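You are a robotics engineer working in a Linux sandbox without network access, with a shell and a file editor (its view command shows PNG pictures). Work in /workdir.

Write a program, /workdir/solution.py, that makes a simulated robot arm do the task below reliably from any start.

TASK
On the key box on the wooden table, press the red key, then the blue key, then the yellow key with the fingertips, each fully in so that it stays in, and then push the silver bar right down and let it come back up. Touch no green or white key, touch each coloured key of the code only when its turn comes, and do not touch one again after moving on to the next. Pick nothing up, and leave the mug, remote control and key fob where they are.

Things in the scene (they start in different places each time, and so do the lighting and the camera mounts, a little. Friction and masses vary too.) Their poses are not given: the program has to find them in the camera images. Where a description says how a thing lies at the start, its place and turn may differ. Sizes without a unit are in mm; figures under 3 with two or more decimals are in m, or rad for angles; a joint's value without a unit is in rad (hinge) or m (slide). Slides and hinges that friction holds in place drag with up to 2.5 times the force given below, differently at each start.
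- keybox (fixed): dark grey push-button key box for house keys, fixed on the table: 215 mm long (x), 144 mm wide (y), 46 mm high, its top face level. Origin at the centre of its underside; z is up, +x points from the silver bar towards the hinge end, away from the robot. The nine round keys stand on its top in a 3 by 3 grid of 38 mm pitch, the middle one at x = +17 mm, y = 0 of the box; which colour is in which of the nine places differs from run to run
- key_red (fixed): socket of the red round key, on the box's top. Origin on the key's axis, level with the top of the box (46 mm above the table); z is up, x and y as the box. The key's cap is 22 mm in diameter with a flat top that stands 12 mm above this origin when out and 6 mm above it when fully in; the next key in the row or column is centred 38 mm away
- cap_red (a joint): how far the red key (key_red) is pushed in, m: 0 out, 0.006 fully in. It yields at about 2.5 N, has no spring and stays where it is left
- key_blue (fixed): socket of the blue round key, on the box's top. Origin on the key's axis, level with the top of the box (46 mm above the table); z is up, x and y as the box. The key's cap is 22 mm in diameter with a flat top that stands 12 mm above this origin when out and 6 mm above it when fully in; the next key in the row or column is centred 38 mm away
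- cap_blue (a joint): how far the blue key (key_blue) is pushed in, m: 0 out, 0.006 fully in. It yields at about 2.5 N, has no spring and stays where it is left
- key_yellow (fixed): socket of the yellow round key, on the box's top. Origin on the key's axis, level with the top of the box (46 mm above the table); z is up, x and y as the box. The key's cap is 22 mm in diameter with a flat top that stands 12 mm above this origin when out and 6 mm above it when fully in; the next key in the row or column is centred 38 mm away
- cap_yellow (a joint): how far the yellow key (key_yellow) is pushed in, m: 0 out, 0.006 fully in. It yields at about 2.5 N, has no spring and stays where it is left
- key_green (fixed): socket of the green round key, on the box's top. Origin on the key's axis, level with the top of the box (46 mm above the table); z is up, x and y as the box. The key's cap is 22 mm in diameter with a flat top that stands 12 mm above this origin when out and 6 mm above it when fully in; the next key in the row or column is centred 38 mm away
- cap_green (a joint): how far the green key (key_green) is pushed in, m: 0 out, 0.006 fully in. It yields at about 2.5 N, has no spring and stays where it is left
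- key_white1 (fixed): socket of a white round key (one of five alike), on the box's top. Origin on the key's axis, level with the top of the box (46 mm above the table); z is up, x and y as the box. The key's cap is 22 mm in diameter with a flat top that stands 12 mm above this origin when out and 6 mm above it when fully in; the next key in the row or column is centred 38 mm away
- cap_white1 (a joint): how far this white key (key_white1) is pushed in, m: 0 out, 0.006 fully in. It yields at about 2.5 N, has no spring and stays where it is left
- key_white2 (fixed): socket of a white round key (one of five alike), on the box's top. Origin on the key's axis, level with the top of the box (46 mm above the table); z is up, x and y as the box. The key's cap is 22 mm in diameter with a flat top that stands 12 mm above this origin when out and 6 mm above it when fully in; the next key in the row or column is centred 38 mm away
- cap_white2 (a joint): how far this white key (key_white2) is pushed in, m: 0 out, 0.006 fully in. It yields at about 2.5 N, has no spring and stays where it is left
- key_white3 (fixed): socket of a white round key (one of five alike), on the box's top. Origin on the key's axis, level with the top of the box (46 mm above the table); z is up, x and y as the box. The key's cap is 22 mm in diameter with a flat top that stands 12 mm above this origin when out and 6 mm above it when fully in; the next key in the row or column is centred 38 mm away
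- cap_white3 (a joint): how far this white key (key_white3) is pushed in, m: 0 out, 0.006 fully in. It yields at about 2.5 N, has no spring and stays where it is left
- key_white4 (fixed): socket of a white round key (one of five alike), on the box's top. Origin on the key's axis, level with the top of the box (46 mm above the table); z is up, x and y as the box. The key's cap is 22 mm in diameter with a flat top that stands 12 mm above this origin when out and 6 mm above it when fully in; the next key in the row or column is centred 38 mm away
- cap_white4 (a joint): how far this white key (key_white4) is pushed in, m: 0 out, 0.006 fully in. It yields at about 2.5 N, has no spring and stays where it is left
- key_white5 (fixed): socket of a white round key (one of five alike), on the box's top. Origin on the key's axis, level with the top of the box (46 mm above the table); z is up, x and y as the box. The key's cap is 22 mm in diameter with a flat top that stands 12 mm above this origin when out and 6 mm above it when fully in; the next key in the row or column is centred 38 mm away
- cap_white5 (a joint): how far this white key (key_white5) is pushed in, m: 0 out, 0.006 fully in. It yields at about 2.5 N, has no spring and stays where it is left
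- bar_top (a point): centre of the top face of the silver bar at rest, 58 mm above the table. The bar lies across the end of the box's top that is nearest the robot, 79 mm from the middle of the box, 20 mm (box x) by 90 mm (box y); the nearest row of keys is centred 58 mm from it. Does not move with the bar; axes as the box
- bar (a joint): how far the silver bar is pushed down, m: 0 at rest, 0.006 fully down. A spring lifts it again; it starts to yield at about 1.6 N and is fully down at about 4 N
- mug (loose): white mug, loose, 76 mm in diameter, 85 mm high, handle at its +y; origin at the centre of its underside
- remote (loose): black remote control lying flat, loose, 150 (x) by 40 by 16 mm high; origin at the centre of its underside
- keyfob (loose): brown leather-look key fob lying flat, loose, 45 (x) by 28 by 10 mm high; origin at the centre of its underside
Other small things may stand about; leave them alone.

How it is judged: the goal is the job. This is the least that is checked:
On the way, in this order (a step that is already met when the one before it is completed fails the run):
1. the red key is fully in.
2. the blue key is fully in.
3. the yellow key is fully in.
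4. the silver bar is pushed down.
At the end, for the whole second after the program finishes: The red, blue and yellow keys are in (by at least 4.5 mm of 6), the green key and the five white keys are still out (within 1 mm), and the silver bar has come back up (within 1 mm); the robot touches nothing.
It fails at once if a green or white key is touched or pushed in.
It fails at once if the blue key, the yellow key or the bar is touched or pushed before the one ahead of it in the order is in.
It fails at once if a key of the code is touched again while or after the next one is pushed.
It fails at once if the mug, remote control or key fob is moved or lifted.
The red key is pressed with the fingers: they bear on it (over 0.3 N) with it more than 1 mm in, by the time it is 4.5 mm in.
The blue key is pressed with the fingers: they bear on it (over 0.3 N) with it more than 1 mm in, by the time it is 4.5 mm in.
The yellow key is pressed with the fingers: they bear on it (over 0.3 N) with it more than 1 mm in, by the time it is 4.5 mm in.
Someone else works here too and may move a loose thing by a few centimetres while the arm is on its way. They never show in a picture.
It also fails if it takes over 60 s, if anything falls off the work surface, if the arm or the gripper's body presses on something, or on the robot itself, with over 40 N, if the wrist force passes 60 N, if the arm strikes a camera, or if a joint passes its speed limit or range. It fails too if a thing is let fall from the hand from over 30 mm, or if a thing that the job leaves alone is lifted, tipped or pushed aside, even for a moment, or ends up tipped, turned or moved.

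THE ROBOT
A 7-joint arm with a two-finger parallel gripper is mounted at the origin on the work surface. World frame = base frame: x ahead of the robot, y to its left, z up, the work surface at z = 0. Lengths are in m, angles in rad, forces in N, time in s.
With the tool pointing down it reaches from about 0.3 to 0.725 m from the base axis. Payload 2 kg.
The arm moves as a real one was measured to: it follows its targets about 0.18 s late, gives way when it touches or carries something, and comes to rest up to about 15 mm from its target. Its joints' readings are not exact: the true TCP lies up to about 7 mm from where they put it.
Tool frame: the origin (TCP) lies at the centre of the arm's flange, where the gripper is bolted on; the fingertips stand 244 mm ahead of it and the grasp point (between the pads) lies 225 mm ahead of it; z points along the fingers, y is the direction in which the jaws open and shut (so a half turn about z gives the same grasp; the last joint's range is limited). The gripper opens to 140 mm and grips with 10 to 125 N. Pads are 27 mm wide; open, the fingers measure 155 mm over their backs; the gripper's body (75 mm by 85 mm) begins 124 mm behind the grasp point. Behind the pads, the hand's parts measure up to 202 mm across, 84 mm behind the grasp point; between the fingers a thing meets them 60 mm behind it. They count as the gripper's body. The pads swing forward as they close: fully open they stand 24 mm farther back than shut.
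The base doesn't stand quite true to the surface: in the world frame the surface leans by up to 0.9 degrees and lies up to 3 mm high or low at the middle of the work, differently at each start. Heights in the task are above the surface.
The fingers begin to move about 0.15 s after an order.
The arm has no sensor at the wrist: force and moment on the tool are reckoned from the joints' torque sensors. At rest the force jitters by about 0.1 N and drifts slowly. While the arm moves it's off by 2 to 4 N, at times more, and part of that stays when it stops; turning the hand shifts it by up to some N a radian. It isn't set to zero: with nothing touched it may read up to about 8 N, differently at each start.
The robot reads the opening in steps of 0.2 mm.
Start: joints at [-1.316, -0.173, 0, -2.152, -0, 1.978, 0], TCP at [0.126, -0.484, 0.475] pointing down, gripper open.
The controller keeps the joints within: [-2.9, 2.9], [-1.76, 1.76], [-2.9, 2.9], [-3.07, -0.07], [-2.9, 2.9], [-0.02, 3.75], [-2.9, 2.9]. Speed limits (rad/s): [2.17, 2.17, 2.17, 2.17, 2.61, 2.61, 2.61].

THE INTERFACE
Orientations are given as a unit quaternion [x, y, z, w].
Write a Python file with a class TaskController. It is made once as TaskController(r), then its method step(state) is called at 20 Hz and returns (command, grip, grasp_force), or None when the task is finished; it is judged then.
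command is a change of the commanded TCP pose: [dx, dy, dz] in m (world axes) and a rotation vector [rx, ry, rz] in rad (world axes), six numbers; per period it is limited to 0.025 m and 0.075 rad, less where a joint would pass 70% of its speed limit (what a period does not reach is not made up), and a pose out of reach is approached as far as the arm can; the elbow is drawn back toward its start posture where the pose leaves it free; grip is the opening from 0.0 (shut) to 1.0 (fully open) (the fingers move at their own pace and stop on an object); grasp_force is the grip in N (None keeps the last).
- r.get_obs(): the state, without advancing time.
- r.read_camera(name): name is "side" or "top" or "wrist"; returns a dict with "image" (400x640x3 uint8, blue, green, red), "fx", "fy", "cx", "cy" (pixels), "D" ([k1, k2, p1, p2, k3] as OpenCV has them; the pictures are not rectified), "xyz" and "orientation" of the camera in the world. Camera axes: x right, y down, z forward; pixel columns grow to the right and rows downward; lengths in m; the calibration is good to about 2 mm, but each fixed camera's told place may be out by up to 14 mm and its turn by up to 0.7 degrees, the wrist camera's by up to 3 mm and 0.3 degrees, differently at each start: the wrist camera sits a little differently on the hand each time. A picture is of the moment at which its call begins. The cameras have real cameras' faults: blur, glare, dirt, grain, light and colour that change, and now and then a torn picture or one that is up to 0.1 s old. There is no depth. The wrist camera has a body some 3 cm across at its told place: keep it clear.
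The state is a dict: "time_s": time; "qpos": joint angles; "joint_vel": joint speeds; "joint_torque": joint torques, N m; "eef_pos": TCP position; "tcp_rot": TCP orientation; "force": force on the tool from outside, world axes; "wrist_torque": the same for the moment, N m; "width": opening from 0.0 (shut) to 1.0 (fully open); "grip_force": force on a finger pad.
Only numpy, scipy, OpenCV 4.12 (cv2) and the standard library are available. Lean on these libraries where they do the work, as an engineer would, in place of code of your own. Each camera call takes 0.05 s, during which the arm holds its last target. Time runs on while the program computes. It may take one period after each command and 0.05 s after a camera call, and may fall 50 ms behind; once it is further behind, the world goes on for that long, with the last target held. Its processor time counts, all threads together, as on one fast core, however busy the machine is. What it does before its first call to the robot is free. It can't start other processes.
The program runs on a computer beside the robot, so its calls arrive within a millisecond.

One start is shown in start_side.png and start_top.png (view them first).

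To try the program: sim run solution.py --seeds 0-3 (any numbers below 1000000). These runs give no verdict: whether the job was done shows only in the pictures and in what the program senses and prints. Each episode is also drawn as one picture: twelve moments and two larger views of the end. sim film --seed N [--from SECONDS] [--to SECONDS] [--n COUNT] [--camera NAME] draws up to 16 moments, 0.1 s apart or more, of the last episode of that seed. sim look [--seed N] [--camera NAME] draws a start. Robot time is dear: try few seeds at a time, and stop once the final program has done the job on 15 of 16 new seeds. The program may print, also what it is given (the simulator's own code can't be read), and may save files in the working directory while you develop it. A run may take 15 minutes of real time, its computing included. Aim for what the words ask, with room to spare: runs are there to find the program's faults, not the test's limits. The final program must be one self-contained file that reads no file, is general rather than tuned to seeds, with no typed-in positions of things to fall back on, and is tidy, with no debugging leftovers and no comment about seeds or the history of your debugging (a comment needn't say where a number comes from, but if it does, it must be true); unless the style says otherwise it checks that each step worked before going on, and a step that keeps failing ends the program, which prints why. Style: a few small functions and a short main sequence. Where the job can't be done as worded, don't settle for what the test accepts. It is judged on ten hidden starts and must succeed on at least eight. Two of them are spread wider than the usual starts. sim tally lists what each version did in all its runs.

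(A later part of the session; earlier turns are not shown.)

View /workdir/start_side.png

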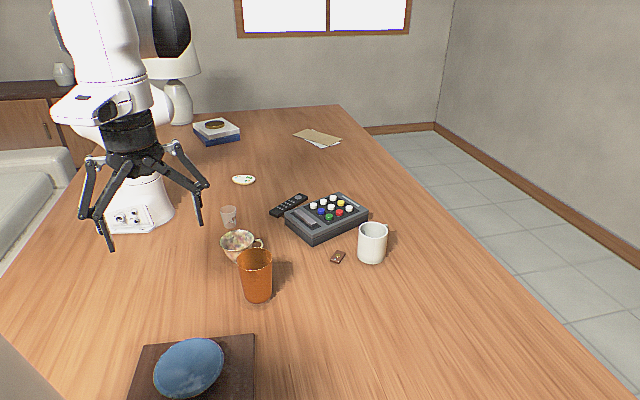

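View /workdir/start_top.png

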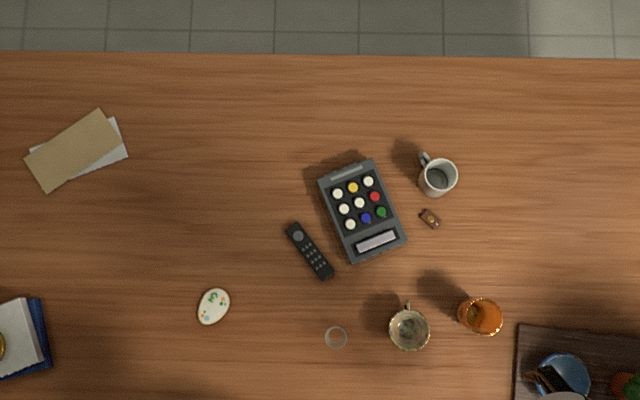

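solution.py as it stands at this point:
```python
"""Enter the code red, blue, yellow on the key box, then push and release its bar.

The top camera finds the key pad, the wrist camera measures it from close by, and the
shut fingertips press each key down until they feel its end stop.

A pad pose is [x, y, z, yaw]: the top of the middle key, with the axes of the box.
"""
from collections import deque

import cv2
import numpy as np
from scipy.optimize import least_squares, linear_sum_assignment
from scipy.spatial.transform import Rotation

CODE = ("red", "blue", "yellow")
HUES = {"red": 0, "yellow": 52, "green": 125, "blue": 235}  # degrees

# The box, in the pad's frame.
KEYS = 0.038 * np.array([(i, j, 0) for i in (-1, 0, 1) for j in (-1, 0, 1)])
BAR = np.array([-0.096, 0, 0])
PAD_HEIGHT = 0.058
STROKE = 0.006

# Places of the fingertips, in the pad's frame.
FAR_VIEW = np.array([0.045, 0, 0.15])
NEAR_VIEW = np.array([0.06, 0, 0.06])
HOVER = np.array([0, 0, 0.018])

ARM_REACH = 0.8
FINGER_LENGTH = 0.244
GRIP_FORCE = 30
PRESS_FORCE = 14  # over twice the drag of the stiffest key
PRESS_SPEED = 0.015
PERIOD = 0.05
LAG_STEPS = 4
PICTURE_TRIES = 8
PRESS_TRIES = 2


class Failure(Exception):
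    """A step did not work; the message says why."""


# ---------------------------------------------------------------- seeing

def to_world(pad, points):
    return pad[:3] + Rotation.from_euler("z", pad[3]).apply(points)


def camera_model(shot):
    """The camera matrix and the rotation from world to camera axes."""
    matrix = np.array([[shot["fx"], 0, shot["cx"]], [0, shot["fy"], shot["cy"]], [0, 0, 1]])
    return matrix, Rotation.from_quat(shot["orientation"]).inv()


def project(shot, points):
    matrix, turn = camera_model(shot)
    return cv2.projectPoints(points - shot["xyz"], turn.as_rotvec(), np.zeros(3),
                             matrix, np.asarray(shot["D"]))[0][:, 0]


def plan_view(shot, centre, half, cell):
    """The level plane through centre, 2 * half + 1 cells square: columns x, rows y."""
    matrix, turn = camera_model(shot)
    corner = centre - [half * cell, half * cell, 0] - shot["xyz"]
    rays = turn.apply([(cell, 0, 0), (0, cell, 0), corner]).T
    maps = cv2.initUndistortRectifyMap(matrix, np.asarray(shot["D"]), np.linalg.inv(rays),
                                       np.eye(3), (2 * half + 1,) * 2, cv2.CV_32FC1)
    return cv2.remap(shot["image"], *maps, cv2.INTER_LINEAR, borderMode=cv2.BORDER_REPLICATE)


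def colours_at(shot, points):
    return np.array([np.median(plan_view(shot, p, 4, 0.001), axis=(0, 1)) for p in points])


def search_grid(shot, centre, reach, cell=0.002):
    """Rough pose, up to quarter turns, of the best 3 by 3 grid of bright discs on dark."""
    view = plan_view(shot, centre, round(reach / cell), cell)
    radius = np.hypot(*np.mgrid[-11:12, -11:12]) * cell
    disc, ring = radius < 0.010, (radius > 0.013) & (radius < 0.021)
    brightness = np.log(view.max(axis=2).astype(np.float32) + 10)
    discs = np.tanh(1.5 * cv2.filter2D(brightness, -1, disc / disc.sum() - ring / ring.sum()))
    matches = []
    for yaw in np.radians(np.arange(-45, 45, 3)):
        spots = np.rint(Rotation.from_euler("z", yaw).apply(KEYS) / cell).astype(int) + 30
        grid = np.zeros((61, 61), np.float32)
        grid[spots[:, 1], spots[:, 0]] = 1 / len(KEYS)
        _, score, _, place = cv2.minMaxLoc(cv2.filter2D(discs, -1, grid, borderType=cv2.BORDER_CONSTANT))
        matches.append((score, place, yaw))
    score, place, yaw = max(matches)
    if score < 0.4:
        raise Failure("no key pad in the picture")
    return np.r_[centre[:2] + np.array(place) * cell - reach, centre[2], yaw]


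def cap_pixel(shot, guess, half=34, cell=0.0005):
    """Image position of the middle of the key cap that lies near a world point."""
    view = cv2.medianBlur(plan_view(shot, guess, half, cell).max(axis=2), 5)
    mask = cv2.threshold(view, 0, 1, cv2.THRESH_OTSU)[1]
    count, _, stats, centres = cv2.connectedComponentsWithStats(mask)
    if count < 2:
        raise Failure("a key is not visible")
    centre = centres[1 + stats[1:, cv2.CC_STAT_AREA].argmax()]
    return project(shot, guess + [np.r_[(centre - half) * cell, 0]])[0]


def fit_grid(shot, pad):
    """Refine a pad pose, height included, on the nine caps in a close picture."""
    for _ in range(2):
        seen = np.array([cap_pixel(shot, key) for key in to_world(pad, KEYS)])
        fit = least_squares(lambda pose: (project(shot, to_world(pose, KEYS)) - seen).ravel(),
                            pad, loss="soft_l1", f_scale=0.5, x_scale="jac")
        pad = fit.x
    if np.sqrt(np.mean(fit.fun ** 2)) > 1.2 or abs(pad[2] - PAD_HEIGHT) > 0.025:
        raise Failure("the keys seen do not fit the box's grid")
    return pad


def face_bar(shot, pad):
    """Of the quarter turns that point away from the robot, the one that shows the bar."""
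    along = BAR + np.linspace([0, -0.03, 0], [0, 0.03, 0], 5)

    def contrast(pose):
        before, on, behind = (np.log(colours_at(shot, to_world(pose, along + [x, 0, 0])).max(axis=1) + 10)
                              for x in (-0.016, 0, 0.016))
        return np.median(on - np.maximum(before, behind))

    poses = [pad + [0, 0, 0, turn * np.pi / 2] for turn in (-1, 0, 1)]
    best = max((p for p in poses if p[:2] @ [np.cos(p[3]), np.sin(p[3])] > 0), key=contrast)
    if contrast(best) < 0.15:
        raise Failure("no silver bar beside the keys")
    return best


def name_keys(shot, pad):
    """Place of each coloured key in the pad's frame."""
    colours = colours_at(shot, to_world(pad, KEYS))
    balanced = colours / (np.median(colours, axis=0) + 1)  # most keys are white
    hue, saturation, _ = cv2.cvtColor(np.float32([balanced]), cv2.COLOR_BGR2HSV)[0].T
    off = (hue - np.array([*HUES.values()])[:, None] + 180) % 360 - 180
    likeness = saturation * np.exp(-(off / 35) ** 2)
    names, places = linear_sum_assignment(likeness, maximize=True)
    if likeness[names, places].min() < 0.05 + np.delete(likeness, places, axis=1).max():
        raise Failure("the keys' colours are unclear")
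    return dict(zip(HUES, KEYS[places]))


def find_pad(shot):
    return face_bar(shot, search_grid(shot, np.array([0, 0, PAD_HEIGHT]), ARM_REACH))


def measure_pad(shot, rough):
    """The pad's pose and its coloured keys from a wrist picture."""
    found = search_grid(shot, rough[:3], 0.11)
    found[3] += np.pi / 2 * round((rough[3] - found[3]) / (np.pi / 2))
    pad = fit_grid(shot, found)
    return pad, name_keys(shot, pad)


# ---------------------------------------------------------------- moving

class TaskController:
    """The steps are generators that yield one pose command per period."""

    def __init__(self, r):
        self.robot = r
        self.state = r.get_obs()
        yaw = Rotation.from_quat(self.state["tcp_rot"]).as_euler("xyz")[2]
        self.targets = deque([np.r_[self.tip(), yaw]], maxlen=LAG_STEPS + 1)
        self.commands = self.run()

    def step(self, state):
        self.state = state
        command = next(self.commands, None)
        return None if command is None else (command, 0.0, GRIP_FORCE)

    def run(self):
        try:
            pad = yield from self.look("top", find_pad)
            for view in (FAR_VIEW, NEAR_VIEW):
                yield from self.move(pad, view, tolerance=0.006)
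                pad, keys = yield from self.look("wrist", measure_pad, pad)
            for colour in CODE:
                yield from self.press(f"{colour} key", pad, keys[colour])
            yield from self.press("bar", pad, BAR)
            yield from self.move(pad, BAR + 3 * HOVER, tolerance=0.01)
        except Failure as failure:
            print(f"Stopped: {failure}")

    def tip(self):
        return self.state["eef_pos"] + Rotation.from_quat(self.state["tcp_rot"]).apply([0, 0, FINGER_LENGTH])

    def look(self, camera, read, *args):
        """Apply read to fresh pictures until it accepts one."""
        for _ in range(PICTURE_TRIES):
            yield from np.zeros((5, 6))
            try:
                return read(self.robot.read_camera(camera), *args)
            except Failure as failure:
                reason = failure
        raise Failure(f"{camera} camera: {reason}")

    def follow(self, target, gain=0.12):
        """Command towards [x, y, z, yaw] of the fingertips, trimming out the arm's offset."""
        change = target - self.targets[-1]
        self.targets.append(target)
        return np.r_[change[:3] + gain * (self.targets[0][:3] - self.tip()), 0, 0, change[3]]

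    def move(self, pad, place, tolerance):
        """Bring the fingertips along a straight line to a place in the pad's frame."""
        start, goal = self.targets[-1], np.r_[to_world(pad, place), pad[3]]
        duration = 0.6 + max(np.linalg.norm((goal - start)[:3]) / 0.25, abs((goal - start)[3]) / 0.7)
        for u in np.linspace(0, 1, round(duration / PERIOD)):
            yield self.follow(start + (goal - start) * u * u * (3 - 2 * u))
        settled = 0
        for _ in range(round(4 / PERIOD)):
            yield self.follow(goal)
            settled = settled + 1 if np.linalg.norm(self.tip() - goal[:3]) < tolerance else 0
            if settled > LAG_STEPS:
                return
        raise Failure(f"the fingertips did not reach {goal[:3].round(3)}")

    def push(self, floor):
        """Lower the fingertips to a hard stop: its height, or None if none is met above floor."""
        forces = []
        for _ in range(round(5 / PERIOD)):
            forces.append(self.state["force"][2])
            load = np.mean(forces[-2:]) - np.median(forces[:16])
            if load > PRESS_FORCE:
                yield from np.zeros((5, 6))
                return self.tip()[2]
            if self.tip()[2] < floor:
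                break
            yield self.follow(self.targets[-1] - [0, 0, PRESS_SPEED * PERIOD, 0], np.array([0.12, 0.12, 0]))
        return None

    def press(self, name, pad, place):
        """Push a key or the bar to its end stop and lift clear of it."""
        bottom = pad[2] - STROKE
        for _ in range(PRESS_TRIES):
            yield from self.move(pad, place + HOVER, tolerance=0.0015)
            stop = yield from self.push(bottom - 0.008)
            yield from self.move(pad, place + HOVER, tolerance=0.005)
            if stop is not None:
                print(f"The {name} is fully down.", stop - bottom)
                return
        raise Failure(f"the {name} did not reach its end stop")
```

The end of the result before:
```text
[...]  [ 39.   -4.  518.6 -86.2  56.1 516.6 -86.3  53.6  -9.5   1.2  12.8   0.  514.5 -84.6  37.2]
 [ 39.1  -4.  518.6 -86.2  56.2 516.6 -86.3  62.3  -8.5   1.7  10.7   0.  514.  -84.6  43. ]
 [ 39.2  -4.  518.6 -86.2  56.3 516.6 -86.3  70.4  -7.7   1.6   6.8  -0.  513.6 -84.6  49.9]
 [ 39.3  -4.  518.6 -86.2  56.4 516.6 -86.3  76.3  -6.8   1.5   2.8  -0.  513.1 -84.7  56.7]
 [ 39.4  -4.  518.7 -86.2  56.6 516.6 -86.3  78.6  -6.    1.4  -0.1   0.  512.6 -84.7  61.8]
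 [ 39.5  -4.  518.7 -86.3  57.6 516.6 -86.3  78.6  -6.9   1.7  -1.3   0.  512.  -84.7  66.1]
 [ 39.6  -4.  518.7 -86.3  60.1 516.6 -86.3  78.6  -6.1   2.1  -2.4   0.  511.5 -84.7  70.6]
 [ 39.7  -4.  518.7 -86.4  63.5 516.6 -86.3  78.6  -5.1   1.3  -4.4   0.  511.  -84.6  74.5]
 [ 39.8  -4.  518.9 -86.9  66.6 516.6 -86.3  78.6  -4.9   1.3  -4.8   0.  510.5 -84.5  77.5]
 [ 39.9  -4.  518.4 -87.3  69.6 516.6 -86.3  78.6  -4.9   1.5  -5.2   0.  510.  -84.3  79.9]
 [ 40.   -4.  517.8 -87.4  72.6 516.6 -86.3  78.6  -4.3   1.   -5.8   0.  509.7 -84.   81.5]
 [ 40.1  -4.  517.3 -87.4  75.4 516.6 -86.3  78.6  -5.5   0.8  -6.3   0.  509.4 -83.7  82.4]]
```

```bash
cd /workdir; python3 -c "
import pickle,numpy as np
np.set_printoptions(precision=1,suppress=True,linewidth=150,threshold=99999)
L,P=pickle.load(open('d/r_355270.pk','rb'));L[:,12:15]=L[:,12:15].cumsum(0)+L[0,2:5];L[:,2:8]*=1e3;L[:,11:]*=1e3
print(L[80::3])"; sim tally
```

View /workdir/pics/film_6_0.png

```text
[[  4.6   0.  637.9 187.6 208.7 652.4 205.1 208.5   1.2   3.2  -0.8   0.  667.2 207.9 207.5]
 [  4.8   0.  650.2 203.2 207.5 659.8 214.8 208.2   1.5   4.   -1.3   0.  674.2 216.7 207.5]
 [  4.9   0.  659.7 214.5 206.3 663.2 219.3 208.    0.7   3.6  -1.5   0.  677.1 220.4 207.9]
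 [  5.1   0.  666.5 220.2 205.7 663.5 219.6 208.    0.8   4.6  -0.9   0.  676.2 220.  208.7]
 [  5.2   0.  670.4 219.9 205.8 663.5 219.6 208.    1.3   5.8  -0.3   0.  674.  219.7 209.6]
 [  5.4   0.  672.4 217.4 206.4 663.5 219.6 208.    0.9   4.9  -0.2   0.  671.  220.2 210.2]
 [  5.5   0.  672.6 216.9 205.4 663.5 219.6 208.    1.4   4.5  -0.2   0.  667.7 221.2 211. ]
 [  5.7   0.  671.6 218.7 204.9 663.5 219.6 208.    0.7   4.1  -0.7   0.  664.7 221.8 212.1]
 [  5.8   0.  670.9 220.9 206.8 663.5 219.6 208.    1.2   3.5  -1.1   0.  661.9 221.6 212.8]
 [  6.    0.  670.6 222.4 209.6 663.5 219.6 208.   -0.3   3.9  -1.4   0.  659.3 220.8 212.6]
 [  6.1   0.  669.5 222.5 211.2 663.5 219.6 208.    1.1   4.4  -1.6   0.  657.  219.7 211.6]
 [  6.3   0.  666.5 221.1 210.8 663.5 219.6 208.    0.3   4.9  -2.    0.  655.5 219.  210.5]
 [  6.4   0.  663.1 219.4 209.8 663.5 219.6 208.    1.2   5.3  -1.3   0.  655.2 218.9 209.9]
 [  6.6   0.  660.8 218.2 209.1 663.5 219.6 208.    2.5   4.8  -1.4   0.  655.2 218.9 209.9]
 [  6.8   0.  659.7 217.6 208.9 663.7 219.5 207.3   2.6   4.8  -0.9   0.  656.3 219.2 209. ]
 [  6.9   0.  659.7 217.4 208.7 666.9 217.1 197.6   2.7   5.4  -0.9   0.  660.9 217.5 199. ]
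 [  7.1   0.  660.7 216.  206.  672.7 212.7 180.    1.7   4.2  -0.1   0.  668.2 214.  180.5]
 [  7.2   0.  664.2 212.2 195.6 679.7 207.4 158.9   1.    4.3   0.6   0.  677.3 209.4 156.6]
 [  7.4   0.  671.3 207.2 174.7 686.4 202.3 138.5   0.9   3.4   0.1   0.  686.3 205.1 132.9]
 [  7.5   0.  679.9 201.8 147.9 691.5 198.5 123.    1.2   4.4  -1.4   0.  693.2 202.  115.6]
 [  7.7   0.  686.4 197.2 123.2 693.5 197.  117.    2.2   3.9  -1.    0.  696.6 201.3 110.2]
 [  7.8   0.  689.4 194.5 108.7 693.5 197.  117.    1.5   3.9  -1.8   0.  698.  202.2 112.9]
 [  8.    0.  690.4 194.8 107.6 693.5 197.  117.    2.1   3.   -0.9   0.  699.3 203.1 116.5]
 [  8.1   0.  694.3 197.6 112.4 693.5 197.  117.    1.6   4.3  -0.9   0.  699.5 203.2 118.7]
 [  8.3   0.  697.1 199.3 116.1 693.5 197.  117.    0.6   4.   -1.2   0.  698.5 202.5 119.4]
 [  8.4   0.  697.8 199.3 117.  693.5 197.  117.    0.8   3.9  -1.6   0.  698.5 202.5 119.4]
 [  8.6   0.  697.8 198.8 116.8 693.5 197.  117.    0.5   3.8  -1.2   0.  698.  202.3 119.4]
 [  8.8   0.  697.8 198.7 116.7 687.7 195.7 114.4   0.5   4.1  -1.1   0.  690.6 200.4 116.9]
 [  8.9   0.  697.4 199.  116.4 672.8 192.6 107.8   1.1   3.9  -0.7   0.  673.8 196.5 110.3]
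 [  9.1   0.  690.2 198.1 111.9 652.8 188.4  98.9   3.8   3.4  -0.4   0.  650.2 191.  100.9]
 [  9.2   0.  675.6 195.9 102.8 631.4 183.9  89.5   3.1   4.9  -1.    0.  623.6 184.6  91.1]
 [  9.4   0.  653.8 191.4  92.5 612.7 180.   81.2   2.    4.3  -1.7   0.  599.1 178.4  82.7]
 [  9.5   0.  628.3 184.9  83.4 600.4 177.4  75.8   1.4   4.9  -1.1   0.  582.5 174.2  77.4]
 [  9.7   0.  604.8 178.3  76.8 597.7 176.9  74.6   2.3   4.3  -1.3   0.  578.2 173.1  76.3]
 [  9.8   0.  589.7 173.5  74.2 597.7 176.9  74.6   0.8   3.7  -1.6   0.  580.  173.9  76.5]
 [ 10.    0.  584.9 171.7  74.8 597.7 176.9  74.6   0.9   3.8  -2.4   0.  584.3 175.6  76.5]
 [ 10.1   0.  585.2 171.8  75.3 597.7 176.9  74.6   1.6   3.6  -1.6   0.  588.8 177.5  76.3]
 [ 10.3   0.  585.6 172.2  75.4 597.7 176.9  74.6   1.9   3.5  -1.9   0.  593.2 179.2  76. ]
 [ 10.4   0.  585.9 172.7  75.6 597.7 176.9  74.6   1.8   3.6  -1.5   0.  597.5 180.8  75.7]
 [ 10.6   0.  588.1 173.7  77.1 597.7 176.9  74.6   1.5   4.2  -1.8   0.  601.3 182.1  75. ]
 [ 10.7   0.  592.1 175.1  77.8 597.7 176.9  74.6   1.6   3.5  -1.3   0.  603.8 182.9  73.9]
 [ 10.9   0.  595.6 176.2  76.6 597.7 176.9  74.6   2.7   3.8  -0.9   0.  604.9 183.2  73. ]
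 [ 11.    0.  597.8 176.9  74.7 597.7 176.9  74.6   2.    4.6  -1.2   0.  605.1 183.3  72.7]
 [ 11.2   0.  598.9 177.3  73.6 597.7 176.9  74.6   1.8   4.2  -1.3   0.  604.8 183.2  72.9]
 [ 11.3   0.  599.2 177.4  73.5 597.7 176.9  74.6   1.5   3.7  -1.3   0.  604.3 183.   73.3]
 [ 11.5   0.  599.3 177.5  73.6 597.7 176.9  74.6   1.7   3.5  -1.1   0.  603.7 182.8  73.7]
 [ 11.6   0.  599.3 177.5  73.6 597.7 176.9  74.6   1.7   3.7  -1.2   0.  603.1 182.6  74. ]
 [ 11.8   0.  599.3 177.5  73.6 597.7 176.9  74.6   1.7   3.4  -1.6   0.  602.5 182.4  74.3]
 [ 11.9   0.  599.3 177.4  73.6 597.7 176.9  74.6   1.7   3.3  -1.5   0.  601.9 182.2  74.7]
 [ 12.1   0.  599.3 177.4  73.6 597.7 176.9  74.6   1.8   3.1  -1.4   0.  601.4 182.   75. ]
 [ 12.2   0.  599.3 177.4  73.6 597.7 176.9  74.6   1.6   3.3  -1.4   0.  600.8 181.8  75.4]
 [ 12.4   0.  599.3 177.4  73.6 597.7 176.9  74.6   1.7   3.1  -1.4   0.  600.2 181.6  75.7]
 [ 12.5   0.  599.3 177.4  73.6 597.7 176.9  74.6   1.6   3.2  -1.3   0.  599.6 181.4  76.1]
 [ 12.7   0.  599.3 177.4  73.6 597.7 176.9  74.6   1.7   3.3  -1.1   0.  599.  181.2  76.4]
 [ 12.8   0.  599.3 177.4  73.6 597.7 176.9  74.6   1.5   3.3  -1.1   0.  598.5 181.   76.8]
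 [ 13.    0.  599.3 177.4  73.6 597.7 176.9  74.6   1.7   3.4  -1.2   0.  597.9 180.8  77.2]
 [ 13.1   0.  599.3 177.4  73.6 597.7 176.9  74.6   1.5   3.1  -0.8   0.  597.3 180.7  77.5]
 [ 13.3   0.  599.3 177.4  73.6 597.7 176.9  74.6   1.6   3.5  -0.9   0.  596.7 180.5  77.9]
 [ 13.4   0.  599.3 177.4  73.6 597.7 176.9  74.6   1.6   3.6  -0.9   0.  596.2 180.3  78.3]
 [ 13.6   0.  599.3 177.4  73.7 597.7 176.9  74.6   1.4   3.3  -1.1   0.  595.6 180.1  78.6]]
version 1, e0.py: 1 runs, on seeds 0; peak wrist force 0 N, highest fall 0 mm, largest shift of a thing to be left alone 0 mm
version 2, e1.py: 3 runs, on seeds 0-2; peak wrist force 1 N, highest fall 0 mm, largest shift of a thing to be left alone 0 mm
version 3, dbg.py: 2 runs, on seeds 0-1; peak wrist force 21 N, highest fall 0 mm, largest shift of a thing to be left alone 0 mm
The program as it stands hasn't run.
```

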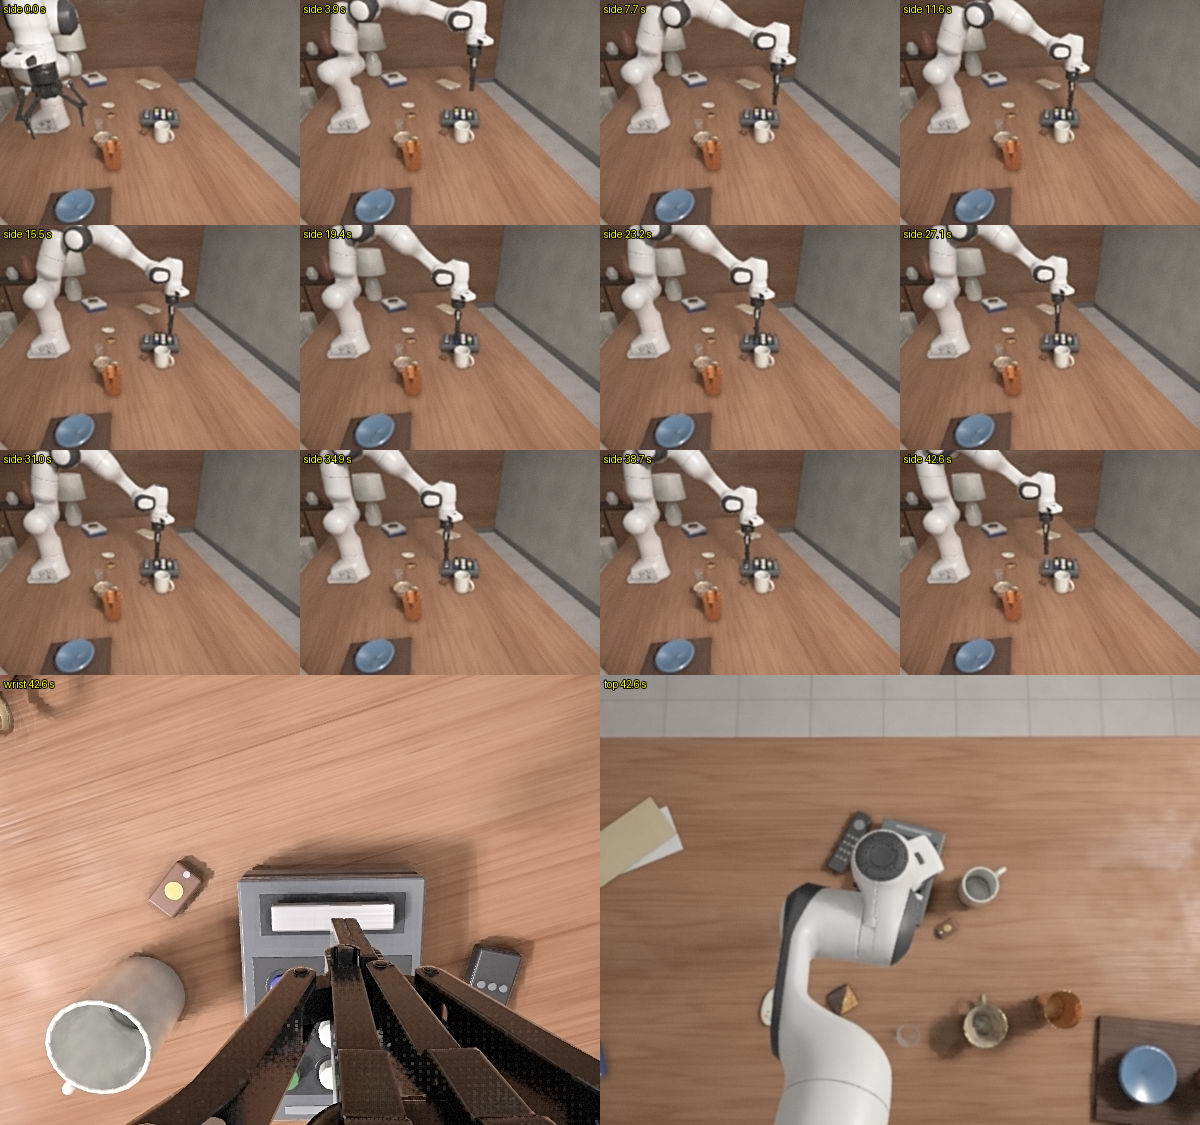

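```bash
cd /workdir; python3 - <<'E'
s=open('solution.py').read()
s=s[:s.index('# ---------------------------------------------------------------- moving')]
s=s.replace('HOVER = np.array([0, 0, 0.018])','HOVER = np.array([0, 0, 0.022])').replace('PRESS_SPEED = 0.015','PRESS_SPEED = 0.022\nTRAVEL_SPEED = 0.25\nTURN_SPEED = 0.7\nTRIM_GAIN = 0.12')
s+='''# ---------------------------------------------------------------- moving and feeling

def stroke_force(trace, stop):
    """How much harder the fingers were borne up within the stroke than just above it."""
    heights, forces = np.array(sorted(trace)).T
    band = stop + STROKE * np.linspace(0.25, 0.75, 5)
    return np.mean(np.interp(band, heights, forces) - np.interp(band + STROKE, heights, forces))


class TaskController:
    """The steps are generators that yield one pose command per period."""

    def __init__(self, r):
        self.robot = r
        self.state = r.get_obs()
        yaw = Rotation.from_quat(self.state["tcp_rot"]).as_euler("xyz")[2]
        self.targets = deque([np.r_[self.tip(), yaw]], maxlen=LAG_STEPS + 1)
        self.trace = []  # (fingertip height, upward force)
        self.commands = self.run()

    def step(self, state):
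        self.state = state
        self.trace.append((self.tip()[2], state["force"][2]))
        command = next(self.commands, None)
        return None if command is None else (command, 0.0, GRIP_FORCE)

    def run(self):
        try:
            pad = yield from self.look("top", find_pad)
            for view in (FAR_VIEW, NEAR_VIEW):
                yield from self.move(pad, view, tolerance=0.01)
                pad, keys = yield from self.look("wrist", measure_pad, pad)
            for colour in CODE:
                yield from self.press(f"{colour} key", pad, keys[colour])
            stop = yield from self.press("bar", pad, BAR)
            if stroke_force(self.trace, stop) < FELT_FORCE:
                raise Failure("the bar was not felt to follow the fingers back up")
            yield from self.move(pad, FAR_VIEW, tolerance=0.02)
            print("Done: the code is in and the bar is back up.")
        except Failure as failure:
            print(f"Stopped: {failure}.")

    def tip(self):
        turn = Rotation.from_quat(self.state["tcp_rot"])
        return self.state["eef_pos"] + turn.apply([0, 0, FINGER_LENGTH])

    def look(self, camera, read, *args):
        """Hold still and apply read to fresh pictures until it accepts one."""
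        for _ in range(PICTURE_TRIES):
            yield from np.zeros((7, 6))
            try:
                return read(self.robot.read_camera(camera), *args)
            except Failure as failure:
                reason = failure
        raise Failure(f"{camera} camera: {reason}")

    def follow(self, target, gain):
        """Command towards a fingertip [x, y, z, yaw]; gain trims out the arm's offset."""
        change = target - self.targets[-1]
        self.targets.append(target)
        return np.r_[change[:3] + gain * (self.targets[0][:3] - self.tip()), 0, 0, change[3]]

    def move(self, pad, place, tolerance, speed=TRAVEL_SPEED):
        """Bring the fingertips along a straight line to a place in the pad's frame."""
        start, goal = self.targets[-1], np.r_[to_world(pad, place), pad[3]]
        way = goal - start
        duration = 0.5 + max(np.linalg.norm(way[:3]) / speed, abs(way[3]) / TURN_SPEED)
        for u in np.linspace(0, 1, round(duration / PERIOD)):
            yield self.follow(start + way * u * u * (3 - 2 * u), 0)
        settled = 0
        for _ in range(round(5 / PERIOD)):
            yield self.follow(goal, TRIM_GAIN)
            settled = settled + 1 if np.linalg.norm(self.tip() - goal[:3]) < tolerance else 0
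            if settled >= LAG_STEPS:
                return
        raise Failure(f"the fingertips did not reach {goal[:3].round(3)}")

    def push(self, floor):
        """Lower the fingertips to a hard stop: its height, or None if none is met above floor."""
        self.trace = []
        load = 0
        for _ in range(round(5 / PERIOD)):
            steering = TRIM_GAIN * np.array([1, 1, 0]) * (load < TOUCH_FORCE)
            yield self.follow(self.targets[-1] - [0, 0, PRESS_SPEED * PERIOD, 0], steering)
            heights, forces = np.array(self.trace).T
            load = forces[-2:].min() - np.median(forces[:16])
            if load > PRESS_FORCE:
                return heights[-1]
            if heights[-1] < floor:
                break
        return None

    def press(self, name, pad, place):
        """Push a key or the bar to its end stop, lift clear, and return the stop's height.

        A stop counts if a stroke was felt before it or if it lies at the expected height.
        The trace is left holding the lift.
        """
        bottom = pad[2] - STROKE
        for _ in range(PRESS_TRIES):
            yield from self.move(pad, place + HOVER, tolerance=0.003)
            stop = yield from self.push(floor=bottom - 0.008)
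            down = stop is not None and (stroke_force(self.trace, stop) > FELT_FORCE
                                         or abs(stop - bottom) < STROKE / 2)
            self.trace = []
            yield from self.move(pad, place + HOVER, tolerance=0.006, speed=2 * PRESS_SPEED)
            if down:
                print(f"The {name} went down to its end stop.")
                return stop
        raise Failure(f"the {name} did not go down to its end stop")
'''
s=s.replace('PRESS_FORCE = 14','FELT_FORCE = 0.8\nTOUCH_FORCE = 2\nPRESS_FORCE = 14')
open('solution.py','w').write(s)
E
cat > dbg_tail.py <<'E'

import pickle,os
_T=TaskController
_sf=stroke_force
def stroke_force(t,s):
    v=_sf(t,s);print('   felt %.1f'%v);return v
class TaskController(_T):
    def __init__(s,r):
        s.log=[];s.pics=[];s.ph=0;s.n=0;s.pad=None;s.places=[]
        class W:
            get_obs=staticmethod(r.get_obs)
            def read_camera(_,n):
                c=r.read_camera(n);s.pics.append((n,s.state,c));return c
        s.r0=r
        super().__init__(W())
    def press(s,name,pad,place):
        s.pad=pad;s.places.append(place)
        return (yield from super().press(name,pad,place))
    def push(s,floor):
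        s.n+=1;s.ph=s.n
        z=yield from super().push(floor)
        print('   t %.1f err'%s.state['time_s'],((s.tip()-to_world(s.pad,s.places[-1]-[0,0,STROKE]))*1e3).round(1),end='')
        s.pics.append(('press',s.state,s.r0.read_camera('wrist')))
        s.ph=-s.n
        return z
    def run(s):
        yield from super().run()
        print('t',s.state['time_s'],'pad',s.pad,'looks',[p[0] for p in s.pics if p[0]!='press'])
        if s.pad is not None:
            yield from s.move(s.pad,np.array([0.02,.13 if s.pad[1]<0 else -.16,.11]),.02)
            yield from np.zeros((8,6))
            s.pics.append(('end',s.state,s.r0.read_camera('wrist')))
    def step(s,st):
        c=super().step(st)
        s.log.append((st['time_s'],s.ph,*s.tip(),*s.targets[-1][:3],*st['force'],st['width']))
        if c is None:
            n=len(os.listdir('d'));n='d/s_%03d_%d.pk'%(n,abs(s.pics[0][2]['xyz'][0])*1e6)
            pickle.dump((np.array(s.log),s.pics,s.pad,s.places),open(n,'wb'));print(n)
        return c
E
cat solution.py dbg_tail.py > dbg.py; sim run dbg.py --seeds 1-4
cat > show.py <<'E'
from solution import *
import pickle,sys
np.set_printoptions(precision=1,suppress=True,linewidth=150)
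rows=[]
for f in sys.argv[1:]:
    L,P,pad,pl=pickle.load(open(f,'rb'))
    if pad is None: continue
    r=[cv2.resize(c['image'][150:290,290:430],(300,300),interpolation=cv2.INTER_CUBIC) for n,_,c in P if n=='press'][:4]
    c=P[-1][2];u=project(c,to_world(pad,[[-.025,0,0]]))[0]
    r.append(cv2.resize(cv2.getRectSubPix(c['image'],(200,200),tuple(u)),(300,300),interpolation=cv2.INTER_CUBIC))
    r+=[r[0]*0]*(5-len(r));rows.append(np.hstack(r))
    ins=np.array([any(np.allclose(k,p) for p in pl) for k in KEYS]);q=pad
    for _ in range(2):
        seen=np.array([cap_pixel(c,k) for k in to_world(q,KEYS)])
        q=least_squares(lambda p:(project(c,to_world(p,KEYS))-seen)[~ins].ravel(),q,x_scale='jac').x
    d=np.array([least_squares(lambda z:project(c,to_world(q,[k-[0,0,z[0]*1e-3]]))[0]-s_,[0.]).x[0] for k,s_ in zip(KEYS,seen)])
    low=L[L[:,4]<pad[2]+.008];lat=np.min([np.linalg.norm(low[:,2:4]-to_world(pad,p)[:2],axis=1) for p in pl],0)
    print(f,'centroid sink: code',d[ins],'others',d[~ins],'max lateral when low %.1f'%(lat.max()*1e3))
cv2.imwrite('m.png',np.vstack(rows))
E
python3 show.py d/s_*
```

View /workdir/m.png

```text
seed 1: ran (38.64 s, 0.64 s of it while the program computed)
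  peaks (forces smoothed over 0.04 s; joint_speed as a share of its limit): {'wrist_N': 17.66, 'joint_speed': 0.44}
  printed:
       t 11.4 err [-2.2 -0.5  2. ]   felt 4.8
    The red key went down to its end stop.
       t 17.1 err [-1.3 -0.1  1.7]   felt 3.3
    The blue key went down to its end stop.
       t 23.7 err [-1.   0.2  1.4]   felt 4.9
    The yellow key went down to its end stop.
       t 31.8 err [2.1 1.4 2.4]   felt 2.7
    The bar went down to its end stop.
       felt 2.0
    Done: the code is in and the bar is back up.
    t 35.5417 pad [0.63483859 0.18553081 0.05663992 0.23449307] looks ['top', 'wrist', 'wrist']
    d/s_009_355270.pk
seed 2: ran (35.09 s, 0.64 s of it while the program computed)
  peaks (forces smoothed over 0.04 s; joint_speed as a share of its limit): {'wrist_N': 17.72, 'joint_speed': 0.37}
  printed:
       t 10.3 err [-0.8  0.4  2.3]   felt 5.0
    The red key went down to its end stop.
       t 15.6 err [-0.5  1.3  2.4]   felt 6.5
    The blue key went down to its end stop.
       t 21.3 err [-0.  -0.4  2.1]   felt 3.1
    The yellow key went down to its end stop.
       t 28.5 err [2.4 0.9 1.9]   felt 3.4
    The bar went down to its end stop.
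       felt 3.0
    Done: the code is in and the bar is back up.
    t 32.0917 pad [ 0.56775416 -0.05603618  0.05695929  0.05601575] looks ['top', 'wrist', 'wrist']
    d/s_007_355296.pk
seed 3: ran (37.24 s, 0.64 s of it while the program computed)
  peaks (forces smoothed over 0.04 s; joint_speed as a share of its limit): {'wrist_N': 16.25, 'joint_speed': 0.39}
  printed:
       t 10.5 err [-1.3  0.6  0.8]   felt 4.2
    The red key went down to its end stop.
       t 16.4 err [-1.3  0.4  0.7]   felt 5.2
    The blue key went down to its end stop.
       t 22.4 err [-0.3  0.2  2.2]   felt 4.9
    The yellow key went down to its end stop.
       t 30.5 err [ 3.  -0.8 -0.4]   felt 3.5
    The bar went down to its end stop.
       felt 3.4
    Done: the code is in and the bar is back up.
    t 34.2417 pad [ 0.63082889 -0.13667521  0.05781031  0.23513442] looks ['top', 'wrist', 'wrist']
    d/s_008_352329.pk
seed 4: ran (33.87 s, 0.68 s of it while the program computed)
  peaks (forces smoothed over 0.04 s; joint_speed as a share of its limit): {'wrist_N': 17.96, 'joint_speed': 0.34}
  printed:
       t 10.0 err [-1.   0.6  5.4]   felt 4.2
    The red key went down to its end stop.
       t 15.3 err [-1.7 -0.9  5.6]   felt 5.6
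    The blue key went down to its end stop.
       t 20.7 err [-1.1  1.   5.6]   felt 3.7
    The yellow key went down to its end stop.
       t 27.3 err [0.9 1.2 5.8]   felt 2.1
    The bar went down to its end stop.
       felt 3.1
    Done: the code is in and the bar is back up.
    t 30.775 pad [ 0.51754412  0.07142418  0.0568508  -0.06868692] looks ['top', 'wrist', 'wrist']
    d/s_006_353572.pk
seed 1 drawn, picture: /workdir/pics/film_10_1.png
seed 2 drawn, picture: /workdir/pics/film_10_2.png
seed 3 drawn, picture: /workdir/pics/film_10_3.png
seed 4 drawn, picture: /workdir/pics/film_10_4.png
4 run
d/s_006_353572.pk centroid sink: code [4.3 2.7 2.4] others [-0.4 -0.  -0.1 -0.4  0.1  0.4] max lateral when low 8.8
d/s_007_355296.pk centroid sink: code [5.3 5.9 4.7] others [-0.2  0.1  0.2 -0.2  0.   0.2] max lateral when low 9.8
d/s_008_352329.pk centroid sink: code [4.4 6.  4.4] others [ 0.7 -0.4  0.1  0.4 -0.3  0.6] max lateral when low 6.3
d/s_009_355270.pk centroid sink: code [3.4 6.1 4.6] others [-0.5 -0.1 -0.1 -0.9 -0.   1.3] max lateral when low 9.0
```

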